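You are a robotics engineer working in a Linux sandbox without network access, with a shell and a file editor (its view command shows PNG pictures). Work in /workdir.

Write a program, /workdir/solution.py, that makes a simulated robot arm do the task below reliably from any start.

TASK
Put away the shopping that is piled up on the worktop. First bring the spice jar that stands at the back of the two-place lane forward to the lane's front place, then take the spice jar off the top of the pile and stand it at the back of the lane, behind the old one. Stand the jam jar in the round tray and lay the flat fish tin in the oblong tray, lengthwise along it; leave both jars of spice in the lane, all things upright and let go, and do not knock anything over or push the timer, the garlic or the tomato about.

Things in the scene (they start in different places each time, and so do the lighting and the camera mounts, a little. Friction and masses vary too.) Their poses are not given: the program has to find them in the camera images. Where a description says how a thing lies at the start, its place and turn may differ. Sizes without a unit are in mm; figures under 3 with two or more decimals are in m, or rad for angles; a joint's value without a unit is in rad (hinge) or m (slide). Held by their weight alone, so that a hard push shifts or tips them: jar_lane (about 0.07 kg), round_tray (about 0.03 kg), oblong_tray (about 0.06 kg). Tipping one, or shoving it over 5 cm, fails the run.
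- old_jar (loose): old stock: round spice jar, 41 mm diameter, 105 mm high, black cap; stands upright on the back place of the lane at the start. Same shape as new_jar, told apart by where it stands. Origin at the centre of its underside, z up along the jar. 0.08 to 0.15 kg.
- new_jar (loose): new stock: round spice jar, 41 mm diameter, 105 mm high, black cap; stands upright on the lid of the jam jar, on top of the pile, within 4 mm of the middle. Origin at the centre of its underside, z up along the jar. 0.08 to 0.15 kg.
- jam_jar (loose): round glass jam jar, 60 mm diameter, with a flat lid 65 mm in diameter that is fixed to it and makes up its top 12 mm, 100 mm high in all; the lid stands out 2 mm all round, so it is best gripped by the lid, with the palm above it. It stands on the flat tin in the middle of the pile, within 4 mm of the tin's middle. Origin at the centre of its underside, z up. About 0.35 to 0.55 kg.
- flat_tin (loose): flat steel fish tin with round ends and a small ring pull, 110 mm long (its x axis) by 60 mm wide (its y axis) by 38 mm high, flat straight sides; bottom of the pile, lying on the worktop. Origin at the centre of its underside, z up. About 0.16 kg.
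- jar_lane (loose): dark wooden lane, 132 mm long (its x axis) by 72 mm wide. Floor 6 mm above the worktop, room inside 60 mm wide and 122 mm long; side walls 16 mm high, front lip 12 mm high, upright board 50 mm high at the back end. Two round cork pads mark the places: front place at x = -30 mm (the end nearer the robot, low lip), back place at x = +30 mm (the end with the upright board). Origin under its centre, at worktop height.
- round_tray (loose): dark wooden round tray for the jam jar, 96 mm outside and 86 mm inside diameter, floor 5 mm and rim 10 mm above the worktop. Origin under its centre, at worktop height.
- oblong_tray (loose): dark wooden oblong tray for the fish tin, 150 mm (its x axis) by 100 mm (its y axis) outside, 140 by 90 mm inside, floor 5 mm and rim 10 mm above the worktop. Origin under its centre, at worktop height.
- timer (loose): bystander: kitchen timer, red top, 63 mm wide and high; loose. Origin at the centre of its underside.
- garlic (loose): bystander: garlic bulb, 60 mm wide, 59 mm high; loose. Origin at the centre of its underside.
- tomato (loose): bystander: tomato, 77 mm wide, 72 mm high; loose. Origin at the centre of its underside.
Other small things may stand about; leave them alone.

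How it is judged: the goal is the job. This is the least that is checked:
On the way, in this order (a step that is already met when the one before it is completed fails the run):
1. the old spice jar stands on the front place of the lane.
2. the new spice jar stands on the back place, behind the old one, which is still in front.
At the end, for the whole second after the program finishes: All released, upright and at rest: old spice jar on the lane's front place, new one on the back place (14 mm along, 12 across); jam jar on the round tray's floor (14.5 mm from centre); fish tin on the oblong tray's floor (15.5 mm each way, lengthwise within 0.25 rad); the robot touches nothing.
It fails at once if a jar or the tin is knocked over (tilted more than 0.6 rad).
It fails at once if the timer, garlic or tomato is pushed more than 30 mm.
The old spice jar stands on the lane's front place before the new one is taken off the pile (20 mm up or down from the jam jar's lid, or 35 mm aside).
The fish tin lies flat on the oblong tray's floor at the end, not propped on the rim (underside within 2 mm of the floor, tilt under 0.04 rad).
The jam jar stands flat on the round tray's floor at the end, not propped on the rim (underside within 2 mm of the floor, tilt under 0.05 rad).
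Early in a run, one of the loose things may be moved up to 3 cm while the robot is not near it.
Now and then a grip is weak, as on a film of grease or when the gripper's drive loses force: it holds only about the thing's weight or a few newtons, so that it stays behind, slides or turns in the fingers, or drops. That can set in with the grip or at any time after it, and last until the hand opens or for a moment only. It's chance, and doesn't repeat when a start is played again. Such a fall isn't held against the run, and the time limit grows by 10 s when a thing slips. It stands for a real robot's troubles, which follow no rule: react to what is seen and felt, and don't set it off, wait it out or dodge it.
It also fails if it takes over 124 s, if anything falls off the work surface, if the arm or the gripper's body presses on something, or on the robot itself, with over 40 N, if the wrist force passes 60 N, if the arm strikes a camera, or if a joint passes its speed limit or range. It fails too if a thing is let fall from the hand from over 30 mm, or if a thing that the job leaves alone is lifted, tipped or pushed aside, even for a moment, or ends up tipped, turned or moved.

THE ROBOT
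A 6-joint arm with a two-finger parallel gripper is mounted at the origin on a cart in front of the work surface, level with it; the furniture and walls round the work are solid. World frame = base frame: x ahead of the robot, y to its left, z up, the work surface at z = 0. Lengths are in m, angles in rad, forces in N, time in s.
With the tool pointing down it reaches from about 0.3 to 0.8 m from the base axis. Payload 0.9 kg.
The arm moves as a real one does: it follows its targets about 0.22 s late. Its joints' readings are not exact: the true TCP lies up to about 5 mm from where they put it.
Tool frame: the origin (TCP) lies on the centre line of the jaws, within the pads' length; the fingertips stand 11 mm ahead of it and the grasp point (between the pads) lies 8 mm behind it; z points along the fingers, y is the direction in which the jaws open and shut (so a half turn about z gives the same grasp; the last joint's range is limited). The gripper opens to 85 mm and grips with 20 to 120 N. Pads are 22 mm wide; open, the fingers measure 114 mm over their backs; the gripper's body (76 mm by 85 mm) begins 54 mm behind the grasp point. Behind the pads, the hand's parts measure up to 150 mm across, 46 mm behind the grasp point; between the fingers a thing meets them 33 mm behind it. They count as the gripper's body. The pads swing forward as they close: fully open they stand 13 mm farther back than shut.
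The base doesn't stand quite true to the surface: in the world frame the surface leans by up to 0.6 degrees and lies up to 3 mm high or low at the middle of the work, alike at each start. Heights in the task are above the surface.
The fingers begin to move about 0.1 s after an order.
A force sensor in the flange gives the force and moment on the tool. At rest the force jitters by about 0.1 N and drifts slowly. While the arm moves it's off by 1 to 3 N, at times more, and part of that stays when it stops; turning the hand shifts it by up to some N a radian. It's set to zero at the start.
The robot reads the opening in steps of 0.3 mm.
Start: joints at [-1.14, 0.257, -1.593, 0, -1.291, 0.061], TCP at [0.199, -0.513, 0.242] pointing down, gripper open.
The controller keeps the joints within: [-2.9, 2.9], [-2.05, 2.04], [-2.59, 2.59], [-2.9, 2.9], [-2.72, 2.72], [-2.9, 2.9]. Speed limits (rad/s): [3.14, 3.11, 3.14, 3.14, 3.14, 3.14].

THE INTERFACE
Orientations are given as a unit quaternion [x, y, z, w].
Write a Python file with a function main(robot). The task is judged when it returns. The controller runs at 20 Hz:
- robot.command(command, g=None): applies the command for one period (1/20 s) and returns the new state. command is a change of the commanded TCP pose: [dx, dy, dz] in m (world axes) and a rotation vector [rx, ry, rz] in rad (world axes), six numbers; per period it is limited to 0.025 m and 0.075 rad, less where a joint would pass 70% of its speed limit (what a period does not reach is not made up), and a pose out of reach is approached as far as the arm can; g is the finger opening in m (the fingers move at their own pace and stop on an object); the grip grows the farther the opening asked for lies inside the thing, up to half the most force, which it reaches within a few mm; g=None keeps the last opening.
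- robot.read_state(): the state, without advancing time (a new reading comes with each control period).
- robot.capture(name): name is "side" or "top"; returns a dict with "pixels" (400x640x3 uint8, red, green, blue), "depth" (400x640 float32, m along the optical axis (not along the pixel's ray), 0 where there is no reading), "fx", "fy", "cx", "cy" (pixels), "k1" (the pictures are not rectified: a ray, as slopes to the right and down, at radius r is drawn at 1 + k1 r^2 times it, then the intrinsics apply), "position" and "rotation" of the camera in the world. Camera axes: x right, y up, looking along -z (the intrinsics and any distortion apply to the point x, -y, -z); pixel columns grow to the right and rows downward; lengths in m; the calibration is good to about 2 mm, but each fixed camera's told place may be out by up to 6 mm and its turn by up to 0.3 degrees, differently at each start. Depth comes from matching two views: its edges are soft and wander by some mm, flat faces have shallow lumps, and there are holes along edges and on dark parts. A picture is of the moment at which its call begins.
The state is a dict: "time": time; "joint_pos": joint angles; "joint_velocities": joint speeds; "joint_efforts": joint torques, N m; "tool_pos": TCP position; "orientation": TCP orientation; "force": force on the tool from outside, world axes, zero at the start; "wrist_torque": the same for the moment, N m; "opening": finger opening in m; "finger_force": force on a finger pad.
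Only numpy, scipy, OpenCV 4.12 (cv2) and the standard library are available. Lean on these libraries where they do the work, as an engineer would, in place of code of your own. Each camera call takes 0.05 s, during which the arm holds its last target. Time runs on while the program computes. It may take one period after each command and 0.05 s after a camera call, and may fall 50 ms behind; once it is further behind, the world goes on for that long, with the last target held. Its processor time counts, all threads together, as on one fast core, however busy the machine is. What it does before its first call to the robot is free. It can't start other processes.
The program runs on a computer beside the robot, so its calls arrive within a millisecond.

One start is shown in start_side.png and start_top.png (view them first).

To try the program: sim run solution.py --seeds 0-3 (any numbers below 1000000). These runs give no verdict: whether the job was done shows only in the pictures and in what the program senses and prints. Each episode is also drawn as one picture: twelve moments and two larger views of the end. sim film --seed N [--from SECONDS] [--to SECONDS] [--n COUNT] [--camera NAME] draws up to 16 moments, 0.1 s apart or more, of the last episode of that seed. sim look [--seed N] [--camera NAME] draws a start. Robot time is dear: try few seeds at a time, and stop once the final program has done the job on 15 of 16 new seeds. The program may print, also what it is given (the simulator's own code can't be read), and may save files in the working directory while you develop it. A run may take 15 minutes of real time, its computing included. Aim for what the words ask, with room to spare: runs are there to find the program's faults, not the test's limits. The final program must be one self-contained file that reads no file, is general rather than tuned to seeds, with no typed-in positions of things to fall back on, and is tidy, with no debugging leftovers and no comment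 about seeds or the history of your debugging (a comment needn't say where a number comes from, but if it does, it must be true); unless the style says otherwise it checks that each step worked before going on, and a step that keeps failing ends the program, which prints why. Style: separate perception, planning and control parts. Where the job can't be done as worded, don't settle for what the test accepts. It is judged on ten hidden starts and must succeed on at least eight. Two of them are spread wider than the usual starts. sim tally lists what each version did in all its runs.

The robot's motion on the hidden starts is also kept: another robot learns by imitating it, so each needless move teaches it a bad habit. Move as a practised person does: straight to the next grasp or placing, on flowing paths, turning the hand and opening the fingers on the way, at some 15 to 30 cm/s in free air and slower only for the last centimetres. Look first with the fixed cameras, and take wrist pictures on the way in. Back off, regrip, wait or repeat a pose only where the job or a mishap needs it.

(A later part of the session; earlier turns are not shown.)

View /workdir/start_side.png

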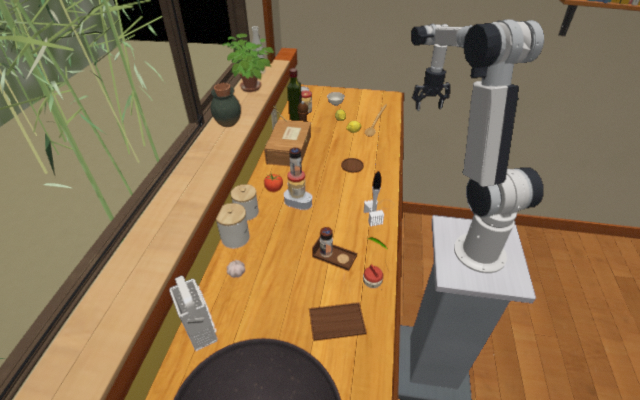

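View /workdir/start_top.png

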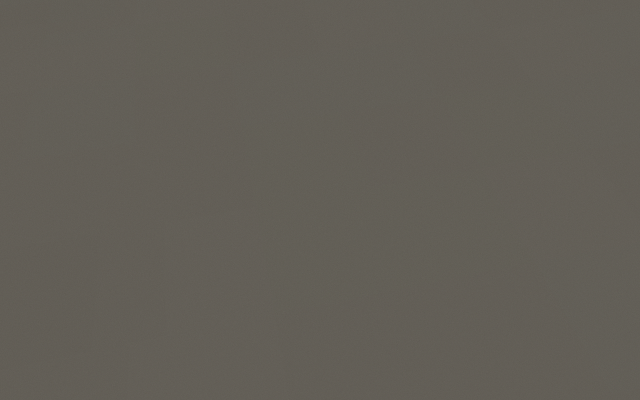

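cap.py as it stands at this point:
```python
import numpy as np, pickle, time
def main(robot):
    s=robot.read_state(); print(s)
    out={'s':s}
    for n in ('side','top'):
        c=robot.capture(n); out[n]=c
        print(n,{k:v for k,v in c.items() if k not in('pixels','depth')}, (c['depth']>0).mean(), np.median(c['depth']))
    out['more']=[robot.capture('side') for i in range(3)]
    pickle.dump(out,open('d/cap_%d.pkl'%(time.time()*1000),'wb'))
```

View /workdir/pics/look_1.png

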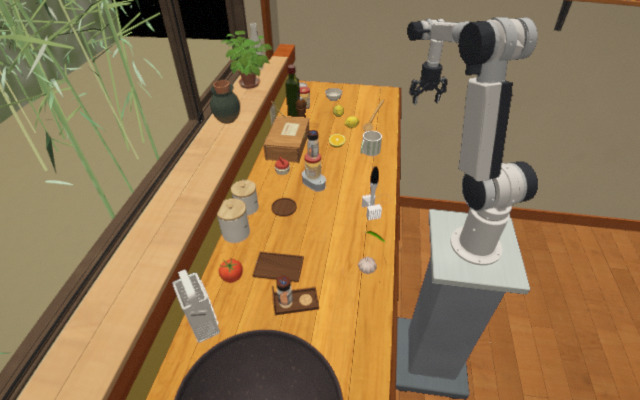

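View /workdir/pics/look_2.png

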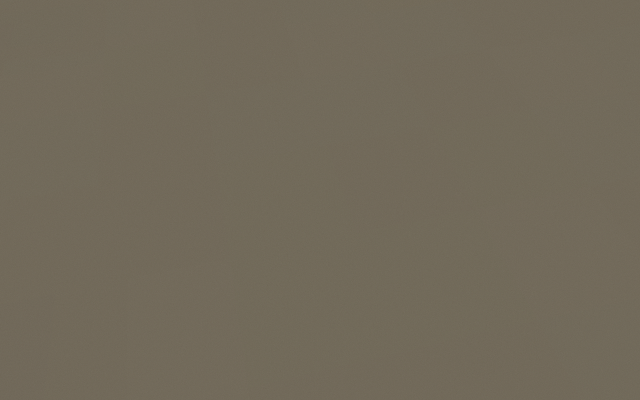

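```bash
cd /workdir; cat > cap.py <<'E'
import numpy as np, pickle, time
def main(robot):
    s=robot.read_state()
    out={'s':s,'side':robot.capture('side')}
    out['more']=[robot.capture('side') for i in range(3)]
    t=robot.capture('top')
    n='d/cap_%.4f.pkl'%out['side']['position'][0]
    print(n, np.percentile(t['depth'],[5,99.9]))
    pickle.dump(out,open(n,'wb'))
E
sim run cap.py --seeds 4-15 | grep -E "seed|d/cap"
cat > vis.py <<'E'
import numpy as np,cv2,pickle,glob
from scipy.spatial.transform import Rotation as R
def load(f): return pickle.load(open(f,'rb'))
def cloud(c):
    v,u=np.mgrid[0:400,0:640]
    xd=(u-c['cx'])/c['fx'];yd=(v-c['cy'])/c['fy'];x,y=xd,yd
    for i in range(8):
        k=1+c['k1']*(x*x+y*y);x,y=xd/k,yd/k
    d=c['depth']
    return np.stack([x*d,-y*d,-d],-1)@R.from_quat(c['rotation']).as_matrix().T+c['position']
def proj(c,P):
    q=(P-c['position'])@R.from_quat(c['rotation']).as_matrix()
    x=q[...,0]/-q[...,2];y=q[...,1]/q[...,2];k=1+c['k1']*(x*x+y*y)
    return np.stack([c['cx']+c['fx']*x*k,c['cy']+c['fy']*y*k],-1)
E
cat > v1.py <<'E'
from vis import *
fs=sorted(glob.glob('d/cap_*.pkl'))
ims=[]
for f in fs:
    c=load(f)['side']; im=c['pixels'][90:370,170:420,::-1]
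    im=cv2.resize(im,None,fx=2,fy=2,interpolation=cv2.INTER_CUBIC); cv2.putText(im,f[6:-4],(0,20),0,.6,(255,255,255));ims.append(im)
for k in range(2):
    cv2.imwrite('pics/all%d.png'%k,np.vstack([np.hstack(ims[8*k+4*i:8*k+4*i+4]) for i in range(2)]))
o=load(fs[-1]);c=o['side'];P=cloud(c)
z=P[...,2];h=cv2.applyColorMap(np.clip((z+.015)/.06*255,0,255).astype(np.uint8),cv2.COLORMAP_TURBO);h[c['depth']==0]=0
cv2.imwrite('pics/a.png',cv2.resize(np.hstack([c['pixels'][90:370,200:420,::-1],h[90:370,200:420]]),None,fx=4,fy=4,interpolation=cv2.INTER_NEAREST))
for m in o['more']:
    ok=(m['depth']>0)&(c['depth']>0)&(abs(z)<.01)
    print(np.std((m['depth']-c['depth'])[ok]),np.std(z[ok]),np.abs(m['pixels']*1.-c['pixels']).mean())
E
python3 v1.py
```

View /workdir/pics/all0.png

View /workdir/pics/all1.png

View /workdir/pics/a.png

```text
seed 4: ran (1.55 s)
    d/cap_0.3771.pkl [0.12582277 0.24430503]
seed 5: ran (1.55 s)
    d/cap_0.3991.pkl [0.15517652 0.29961938]
seed 6: ran (1.55 s)
    d/cap_0.3722.pkl [0.14912631 0.28156936]
seed 7: ran (1.55 s)
    d/cap_0.3709.pkl [0.12092208 0.23153211]
seed 8: ran (1.55 s)
    d/cap_0.3972.pkl [0.14110348 0.27524624]
seed 9: ran (1.55 s)
    d/cap_0.3873.pkl [0.1487895  0.28638819]
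seed 10: ran (1.55 s)
    d/cap_0.3841.pkl [0.15543571 0.2993455 ]
seed 11: ran (1.55 s)
    d/cap_0.3748.pkl [0.12248025 0.23772129]
seed 12: ran (1.55 s)
    d/cap_0.3926.pkl [0.15495578 0.29803127]
seed 13: ran (1.55 s)
    d/cap_0.3971.pkl [0.12809841 0.24104637]
seed 14: ran (1.55 s)
    d/cap_0.4024.pkl [0.12062161 0.23701046]
seed 15: ran (1.55 s)
    d/cap_0.4040.pkl [0.11983869 0.23227209]
0.005824628 0.004071169626338275 1.3347890625
0.0055156825 0.0040634500262739705 1.3356158854166666
0.0057805725 0.004042937620559402 1.3328098958333334
```

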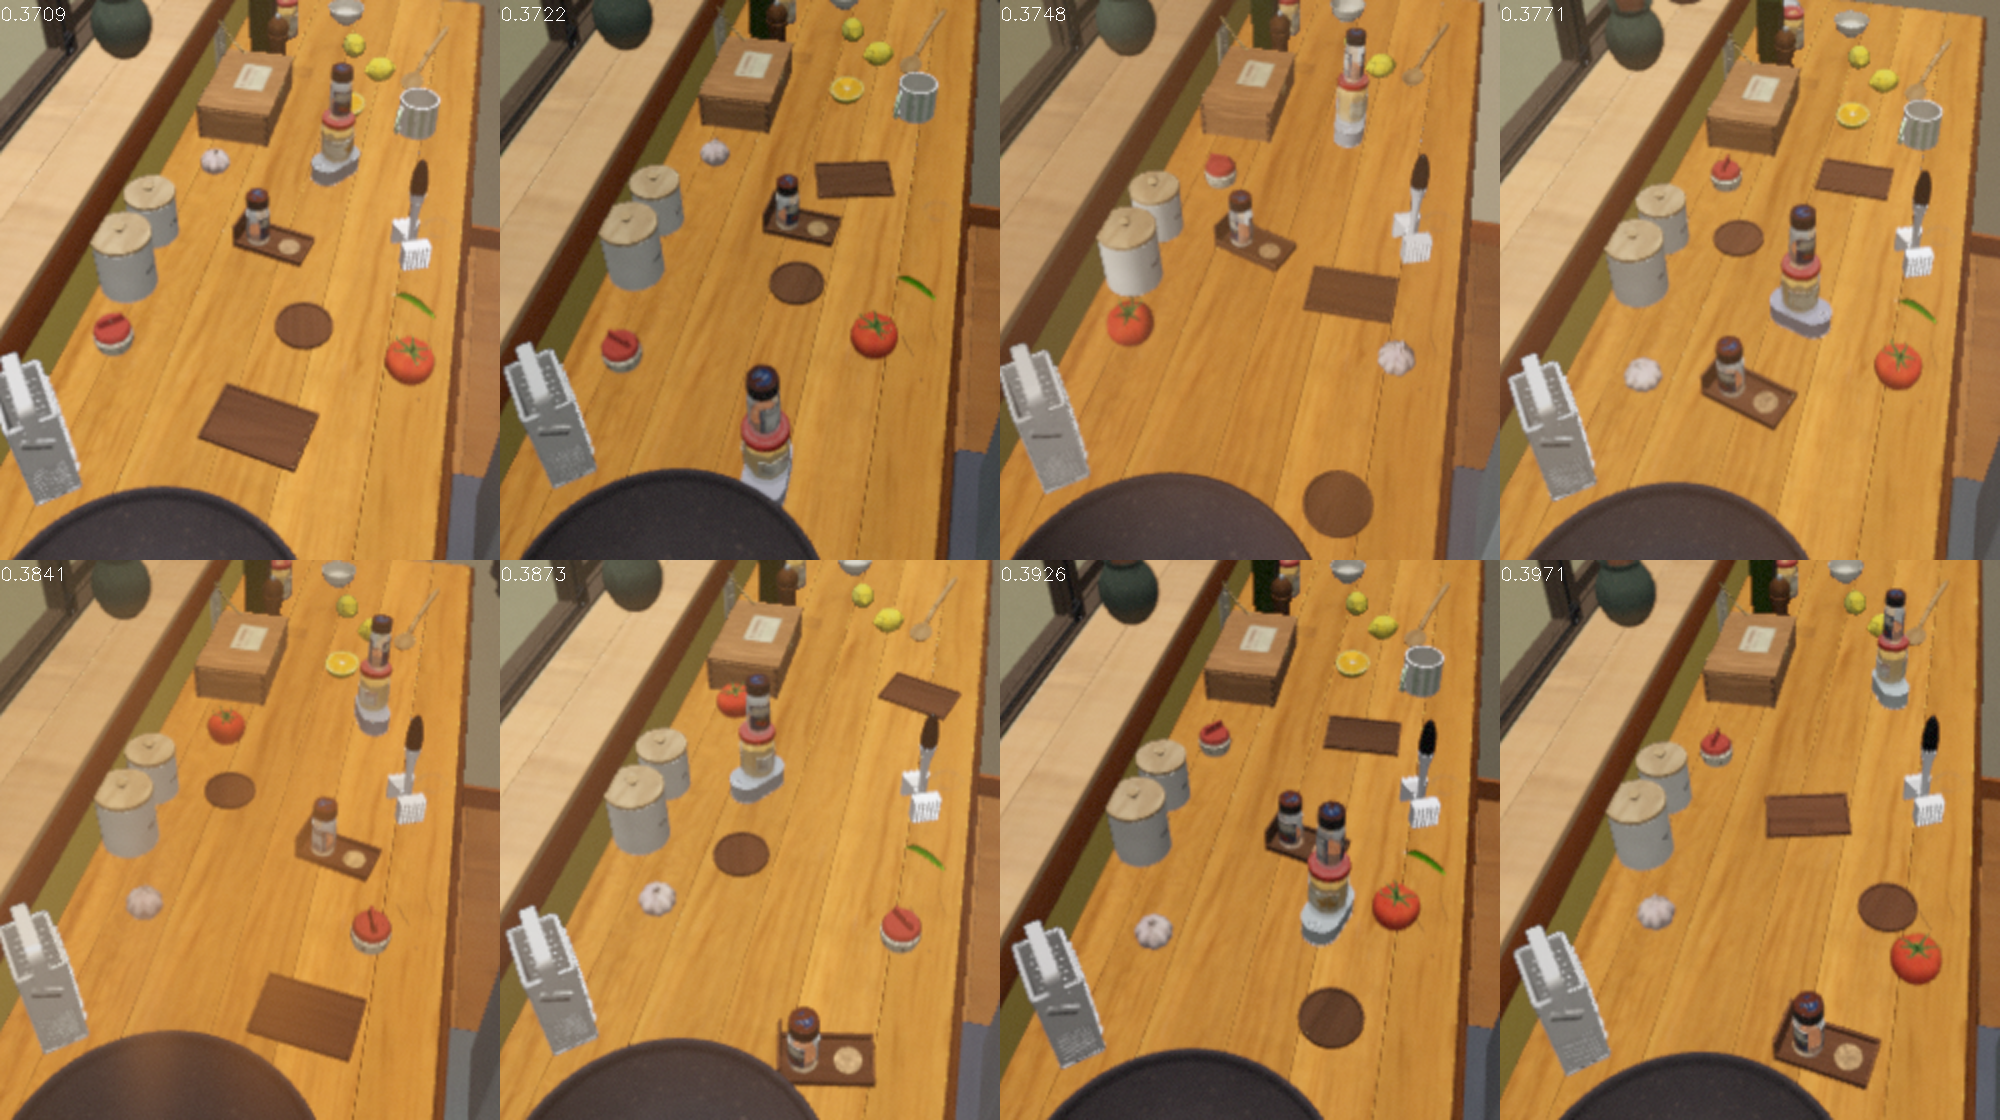

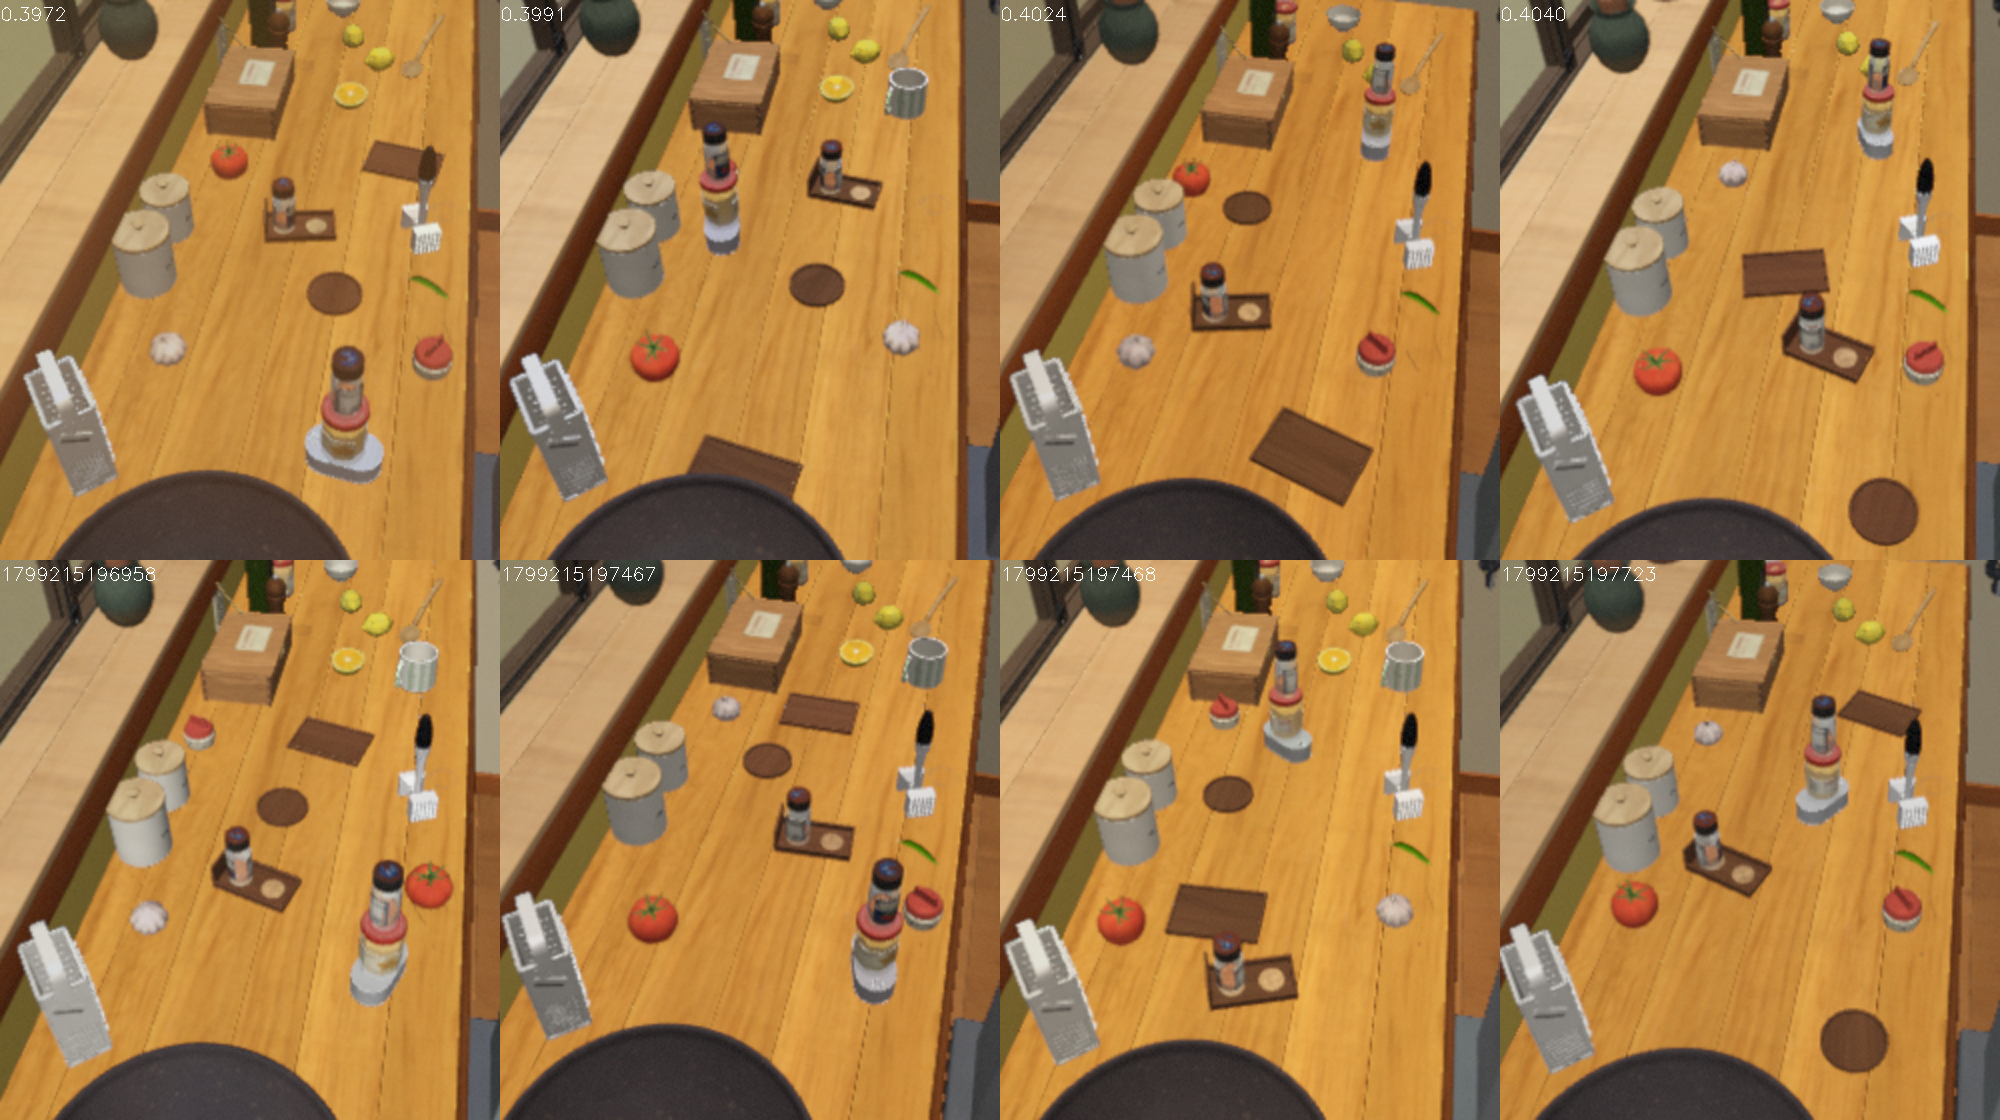

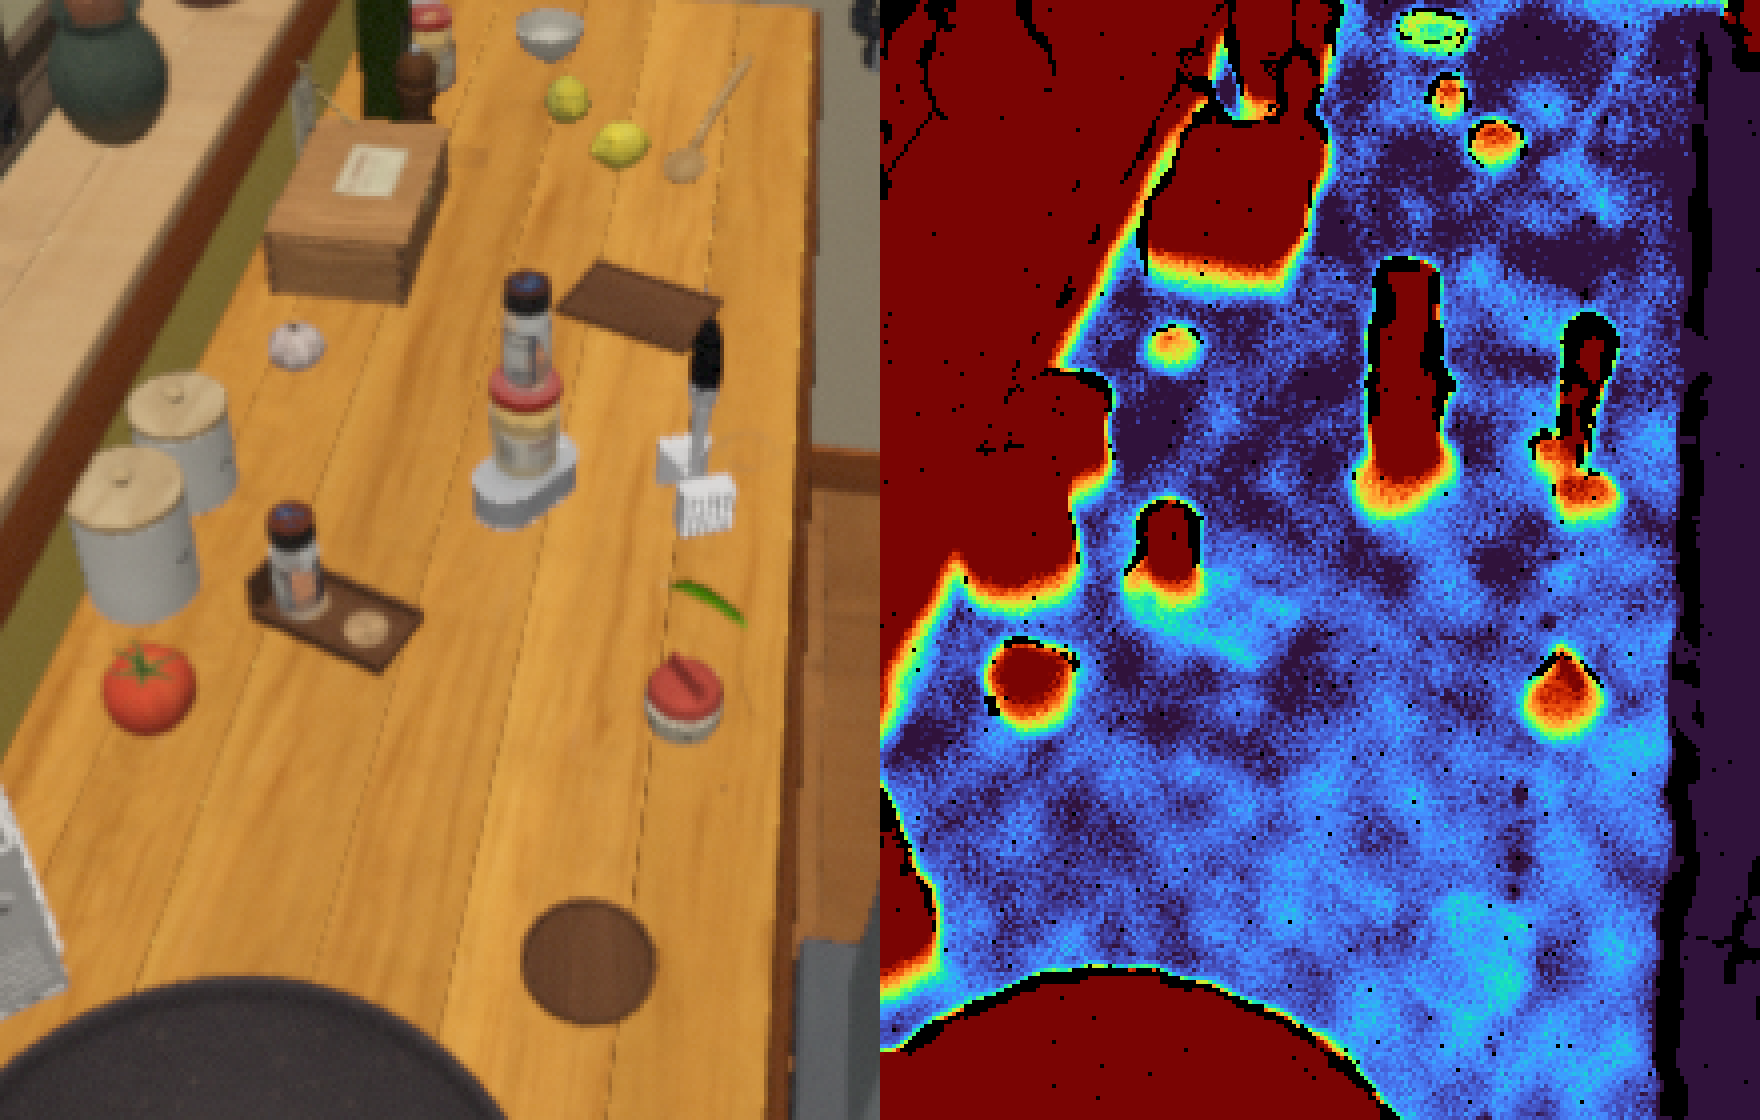

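```bash
cd /workdir; cat > v2.py <<'E'
from vis import *
from scipy import ndimage as ni
fs=sorted(glob.glob('d/cap_*.pkl'))
ims=[];res=[]
for f in fs:
    o=load(f);cs=[o['side']]+o['more'];D=np.array([c['depth'] for c in cs]);n=(D>0).sum(0)
    c=dict(cs[0]);c['depth']=np.where(n>=2,D.sum(0)/np.maximum(n,1),0);P=cloud(c)
    m=(c['depth']>0)&(abs(P[...,2])<.02)&(P[...,0]>.27)&(P[...,0]<.72)&(abs(P[...,1])<.45)
    m=ni.binary_erosion(m,iterations=3)
    Q=P[m];A=np.c_[Q[:,0]-.5,Q[:,1],np.ones(len(Q))];w=np.ones(len(Q),bool)
    for i in range(5):
        p=np.linalg.lstsq(A[w],Q[w,2],rcond=None)[0];r=Q[:,2]-A@p;w=abs(r)<2.5*r[w].std()
    print(f,np.round(np.degrees(p[:2]),2),round(p[2]*1e3,1),round(r[w].std()*1e3,1))
    rr=np.where(m,P[...,2]-((P[...,0]-.5)*p[0]+P[...,1]*p[1]+p[2]),np.nan);res.append(rr)
    ok=c['depth']>0;Q=P[ok];col=c['pixels'][ok];o_=np.argsort(Q[:,2]);Q=Q[o_];col=col[o_]
    H=np.zeros((350,250));C=np.zeros((350,250,3),np.uint8)
    i=((Q[:,1]+.7)/.004).astype(int);j=((.9-Q[:,0])/.004).astype(int);k=(i>=0)&(i<350)&(j>=0)&(j<250)
    H[i[k],j[k]]=Q[k,2];C[i[k],j[k]]=col[k][:,::-1]
    ims.append(np.hstack([C,cv2.applyColorMap(np.clip(H/.3*255,0,255).astype(np.uint8),cv2.COLORMAP_TURBO)]))
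m=np.nanmedian(res,0);h=cv2.applyColorMap(np.clip((np.nan_to_num(m)+.005)/.01*255,0,255).astype(np.uint8),cv2.COLORMAP_TURBO)
cv2.imwrite('pics/b.png',h)
cv2.imwrite('pics/a.png',cv2.resize(np.hstack(ims[1:3]),None,fx=2,fy=2,interpolation=0))
E
python3 v2.py 2>/dev/null
```

View /workdir/pics/a.png

View /workdir/pics/b.png

```text
d/cap_0.3709.pkl [0.21 0.33] -1.3 2.9
d/cap_0.3722.pkl [0.12 0.18] -2.9 2.5
d/cap_0.3748.pkl [-0.11  0.28] 2.1 2.7
d/cap_0.3771.pkl [-0.2   0.18] -10.5 2.8
d/cap_0.3841.pkl [-0.21  0.41] -0.7 3.0
d/cap_0.3873.pkl [-0.08  0.51] -9.5 2.6
d/cap_0.3926.pkl [-0.24  0.16] 5.4 2.6
d/cap_0.3971.pkl [-0.47  0.23] 2.3 2.8
d/cap_0.3972.pkl [-0.27  0.02] 0.9 2.6
d/cap_0.3991.pkl [-0.07  0.47] -6.2 2.7
d/cap_0.4024.pkl [-0.21  0.28] -0.7 2.9
d/cap_0.4040.pkl [-0.39  0.35] -2.8 2.7
d/cap_1799215196958.pkl [0.19 0.38] -11.7 2.5
d/cap_1799215197467.pkl [-0.13 -0.18] 0.5 2.5
d/cap_1799215197468.pkl [-0.18  0.12] -11.8 2.8
d/cap_1799215197723.pkl [-0.6   0.36] -9.6 2.6
```

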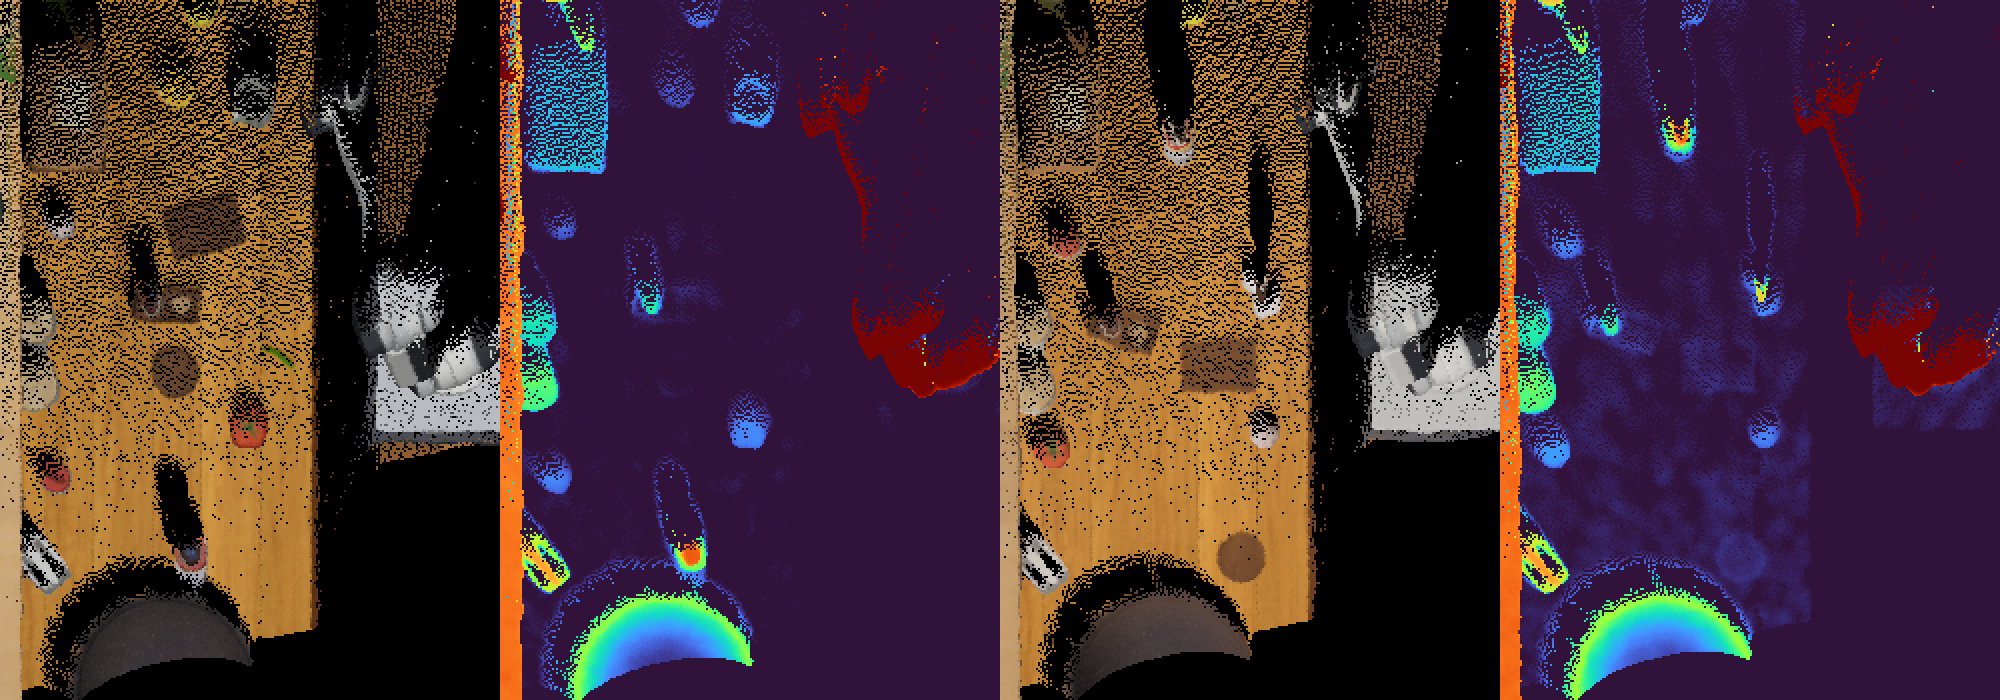

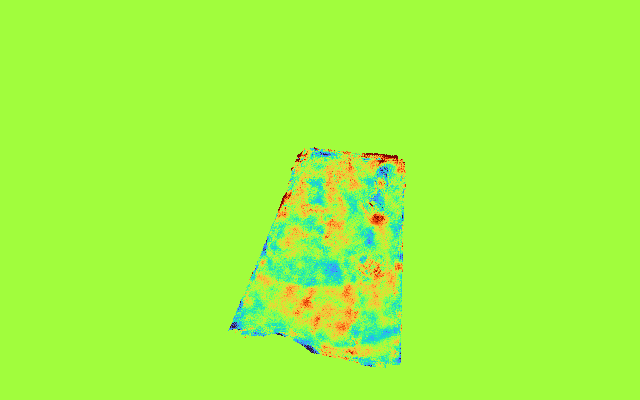

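```bash
cd /workdir; cat > exp1.py <<'E'
import numpy as np, pickle, time
from scipy.spatial.transform import Rotation as R
def main(robot):
    s=robot.read_state(); log=[];caps=[]
    def cap(tag):
        s=robot.read_state();c=robot.capture('side');caps.append((tag,s,c))
    for i in range(4):cap('bg')
    cur=[s['tool_pos'].copy(),R.from_quat(s['orientation'])]
    def down(y): return R.from_euler('z',y)*R.from_euler('x',np.pi)
    def go(p,y,T,g=None,settle=10,every=0):
        p0,r0=cur;p=np.array(p);rv=(down(y)*r0.inv()).as_rotvec();n=int(T*20);u0=0
        for i in range(n+settle):
            t=min(1,(i+1)/n);u=t*t*(3-2*t)
            s=robot.command(np.r_[(p-p0)*(u-u0),rv*(u-u0)],g);u0=u;log.append((p0+(p-p0)*u,s))
            if every and i%every==every-1:cap('mov')
        cur[:]=[p,down(y)]
    go([.42,-.35,.33],-.6,1.5,every=8);cap('a')
    go([.55,-.05,.33],0,1.6,every=8);cap('a')
    go([.42,.25,.33],0,1.6,every=8);cap('a')
    for k in range(0,9):
        go([.42,.25,.33],k*np.pi/8,.5,settle=6);cap('r85')
    go([.42,.25,.33],np.pi,.3,g=.041,settle=8)
    for k in range(8,-1,-2):
        go([.42,.25,.33],k*np.pi/8,.9,settle=6);cap('r41')
    go([.65,.15,.33],0,1.2,g=.085);cap('a')
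    pickle.dump((log,caps),open('d/exp1_%.4f.pkl'%caps[0][2]['position'][0],'wb'))
E
sim run exp1.py --seeds 4
cat > v3.py <<'E'
from vis import *
log,caps=load(glob.glob('d/exp1*')[0])
for p,s in log[:130:3]: print(round(s['time'],2),np.round(p*1e3,1),np.round((s['tool_pos']-p)*1e3,1),np.round(s['force'],1),np.round(s['joint_pos'],2))
print([round(s['opening']*1e3,1) for p,s in log[260:290]])
ims=[]
for t,s,c in caps[3:]:
    u,v=proj(c,s['tool_pos']).astype(int);im=cv2.copyMakeBorder(c['pixels'],100,100,100,100,0)[v+100-85:v+100+20,u+100-45:u+100+45,::-1]
    im=cv2.resize(im,None,fx=3,fy=3,interpolation=cv2.INTER_CUBIC);cv2.circle(im,(136,256),2,(0,255,0));ims.append(im)
ims=ims[::2][:7]+ims[-18:]
while len(ims)%7:ims.append(ims[0]*0)
cv2.imwrite('pics/a.png',np.vstack([np.hstack(ims[i:i+7]) for i in range(0,len(ims),7)]))
for f in sorted(glob.glob('d/cap_*.pkl')):
    c=load(f)['side'];P=cloud(c);ok=c['depth']>0
    def z(v0,v1,u0,u1): return np.median(P[v0:v1,u0:u1,2][ok[v0:v1,u0:u1]])*1e3
    print(np.round([z(290,340,330,390),z(300,390,540,630),z(300,390,540,630)-z(290,340,330,390)],1))
E
python3 v3.py
```

View /workdir/pics/a.png

```text
seed 4: ran (24.95 s)
  peaks (forces smoothed over 0.04 s; joint_speed as a share of its limit): {'wrist_N': 0.79, 'joint_speed': 0.37}
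seed 4 drawn, picture: /workdir/pics/film_17_4.png
1 run
0.25 [ 199.4 -512.   242. ] [-0.7 -0.5 -0.3] [0.2 0.  0. ] [-1.14  0.26 -1.59  0.   -1.29  0.06]
0.4 [ 209.4 -504.7  246. ] [-10.4  -7.8  -4.3] [-0.7 -0.   0.2] [-1.14  0.26 -1.59  0.   -1.29  0.06]
0.55 [ 229.2 -490.1  253.9] [-22.5 -17.9  -9. ] [-1.3 -0.  -1.5] [-1.12  0.25 -1.59  0.   -1.3   0.06]
0.75 [ 256.1 -470.4  264.6] [-26.5 -22.   -9. ] [ 0.   0.7 -0.1] [-1.07  0.23 -1.6   0.   -1.31  0.05]
0.9 [ 287.3 -447.4  277.1] [-37.6 -29.3 -14.2] [ 2.2  0.3 -0.9] [-1.03  0.22 -1.6   0.   -1.33  0.04]
1.05 [ 320.4 -423.2  290.3] [-43.7 -31.6 -18.3] [1.2 1.3 0.6] [-0.96  0.2  -1.6   0.   -1.35  0.03]
1.25 [ 352.6 -399.5  303.1] [-38.4 -27.6 -16.3] [ 1.1 -0.4  0.1] [-0.87  0.19 -1.58  0.   -1.38  0.01]
1.4 [ 381.2 -378.5  314.5] [-39.6 -28.5 -16.7] [ 1.6 -1.  -1.5] [-0.81  0.18 -1.56  0.   -1.4   0.  ]
1.6 [ 403.6 -362.   323.5] [-25.4 -17.8  -8.1] [ 1.5 -0.6  0.6] [-0.73  0.18 -1.52  0.   -1.43 -0.01]
1.75 [ 417.2 -352.1  328.9] [-20.4 -14.1  -5.8] [ 2.6 -2.2 -0.1] [-0.68  0.19 -1.49  0.   -1.45 -0.02]
1.9 [ 420. -350.  330.] [-8.8 -6.4 -2.5] [ 1.7 -0.2  0.6] [-0.65  0.2  -1.47  0.   -1.47 -0.03]
2.1 [ 420. -350.  330.] [-1.6 -1.3 -0.2] [ 1.7 -1.2  0.2] [-0.64  0.21 -1.46  0.   -1.47 -0.03]
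2.25 [ 420. -350.  330.] [-0.6 -0.7  0.4] [ 1.1 -0.3 -0.1] [-0.64  0.21 -1.46  0.   -1.47 -0.03]
2.4 [ 420. -350.  330.] [-0.3 -0.5  0.5] [ 1.1 -0.7 -0. ] [-0.63  0.21 -1.46  0.   -1.47 -0.03]
2.65 [ 423.2 -342.6  330. ] [-3.  -7.5  0.5] [ 0.7 -0.6  0.5] [-0.63  0.21 -1.46  0.   -1.47 -0.03]
2.8 [ 432.  -322.3  330. ] [ -8.2 -23.    0.3] [ 1.5 -1.9  0.5] [-0.62  0.21 -1.46  0.   -1.47 -0.03]
3.0 [ 445.1 -292.2  330. ] [-12.  -28.7  -0.2] [ 1.7 -0.1 -0.7] [-0.58  0.19 -1.48  0.   -1.47 -0.03]
3.15 [ 461.1 -255.1  330. ] [-18.4 -43.6   0.6] [ 1.7 -1.   0.7] [-0.53  0.18 -1.49  0.   -1.47 -0.03]
3.3 [ 478.9 -214.   330. ] [-22.2 -53.1   0.7] [ 3.4 -1.3  1.2] [-0.47  0.17 -1.51  0.   -1.47 -0.03]
3.5 [ 497.1 -172.   330. ] [-19.2 -46.3   0.9] [ 2.8 -0.6 -0.1] [-0.37  0.16 -1.52  0.   -1.47 -0.03]
3.65 [ 514.5 -132.   330. ] [-22.7 -52.6   0.9] [ 2.1 -0.4 -2.3] [-0.3   0.16 -1.52  0.   -1.47 -0.03]
3.8 [529.7 -96.9 330. ] [-22.6 -49.5   1.6] [ 2.8 -1.7  0.4] [-0.22  0.16 -1.51  0.   -1.47 -0.03]
4.0 [541.5 -69.7 330. ] [-15.7 -34.3   1.5] [ 2.5 -2.6 -0.9] [-0.13  0.18 -1.49  0.   -1.47 -0.03]
4.15 [548.5 -53.4 330. ] [-12.1 -25.8   1.6] [ 1.9 -2.2 -0.3] [-0.09  0.19 -1.47  0.   -1.47 -0.03]
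4.35 [550. -50. 330.] [-3.4 -6.9  0.9] [ 3.3 -1.  -0.5] [-0.04  0.21 -1.45  0.   -1.47 -0.03]
4.5 [550. -50. 330.] [-1.  -2.   0.5] [ 3.7 -0.8 -0.5] [-0.03  0.22 -1.44  0.   -1.48 -0.03]
4.65 [550. -50. 330.] [-0.3 -1.1  0.6] [ 3.5 -0.7 -0.1] [-0.03  0.22 -1.44  0.   -1.48 -0.03]
4.85 [550. -50. 330.] [-0.  -0.6  0.6] [ 3.5 -1.1  0.3] [-0.03  0.22 -1.44  0.   -1.48 -0.03]
5.05 [546.8 -42.6 330. ] [ 3.3 -7.5  0.6] [ 3.7 -1.  -0.4] [-0.03  0.22 -1.44  0.   -1.48 -0.03]
5.2 [538.  -22.3 330. ] [ 10.9 -22.2  -0.3] [ 4.4 -1.9 -0.2] [-0.02  0.22 -1.45  0.   -1.48 -0.02]
5.4 [524.9   7.8 330. ] [ 12.6 -28.5  -0. ] [ 3.5 -0.3 -0.2] [ 0.02  0.19 -1.48  0.   -1.47  0.02]
5.55 [508.9  44.9 330. ] [ 19.2 -43.3   0.8] [ 3.7 -1.3 -0.3] [ 0.07  0.16 -1.51  0.   -1.47  0.07]
5.7 [491.1  86.  330. ] [ 23.4 -52.5   0.7] [ 4.8 -2.2  1.3] [ 0.13  0.13 -1.54  0.   -1.46  0.13]
5.9 [472.9 128.  330. ] [ 20.6 -45.6   1.2] [ 2.7 -1.4  0.2] [ 0.23  0.1  -1.58  0.   -1.46  0.23]
6.05 [455.5 168.  330. ] [ 23.3 -52.    1. ] [ 4.9 -1.3 -0.7] [ 0.31  0.08 -1.6   0.   -1.46  0.31]
6.2 [440.3 203.1 330. ] [ 22.2 -49.2   1.1] [4.3 0.3 0.6] [ 0.39  0.06 -1.62  0.   -1.46  0.39]
6.4 [428.5 230.3 330. ] [ 15.1 -34.1   1.1] [ 4.4 -1.8  0.3] [ 0.49  0.06 -1.62  0.   -1.46  0.48]
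6.55 [421.5 246.6 330. ] [ 10.7 -26.1   1.1] [ 4.5 -1.   0.2] [ 0.54  0.06 -1.62  0.   -1.46  0.54]
6.75 [420. 250. 330.] [ 1.3 -7.8  1.2] [ 3.6 -0.6  0.3] [ 0.59  0.06 -1.62  0.   -1.46  0.59]
6.9 [420. 250. 330.] [ 0.  -2.3  0.8] [ 4.6 -1.  -0.1] [ 0.6   0.06 -1.62  0.   -1.46  0.6 ]
7.05 [420. 250. 330.] [ 0.  -1.1  0.5] [ 3.8 -1.3  0.4] [ 0.6   0.07 -1.62  0.   -1.46  0.6 ]
7.25 [420. 250. 330.] [ 0.1 -0.6  0.5] [ 4.1 -1.4  0.2] [ 0.6   0.07 -1.62 -0.   -1.46  0.6 ]
7.45 [420. 250. 330.] [ 0.1 -0.4  0.5] [ 4.  -1.5  0.1] [ 0.6   0.07 -1.62 -0.   -1.46  0.6 ]
7.6 [420. 250. 330.] [ 0.1 -0.3  0.5] [ 4.4 -1.3 -0.1] [ 0.6   0.07 -1.62 -0.   -1.46  0.6 ]
[85.3, 85.3, 85.3, 85.3, 85.3, 85.3, 85.3, 85.3, 85.3, 85.3, 79.8, 73.3, 66.2, 59.1, 51.7, 43.9, 41.0, 41.0, 41.0, 41.0, 41.0, 41.0, 41.0, 41.0, 41.0, 41.0, 41.0, 41.0, 41.0, 41.0]
[-1.000e-01 -8.986e+02 -8.985e+02]
[  -2.2 -907.6 -905.4]
[   4.4 -895.8 -900.2]
[  -9.4 -909.6 -900.2]
[   1.3 -892.  -893.4]
[  -6.3 -906.1 -899.8]
[   7.6 -887.8 -895.5]
[   5.6 -887.1 -892.7]
[   5.5 -894.4 -899.9]
[  -3.8 -907.5 -903.7]
[   2.4 -897.  -899.4]
[-2.000e-01 -8.946e+02 -8.944e+02]
[  -9.7 -919.7 -910. ]
[ 1.000e-01 -8.997e+02 -8.998e+02]
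[ -11.  -915.6 -904.6]
[  -6.3 -901.6 -895.2]
```

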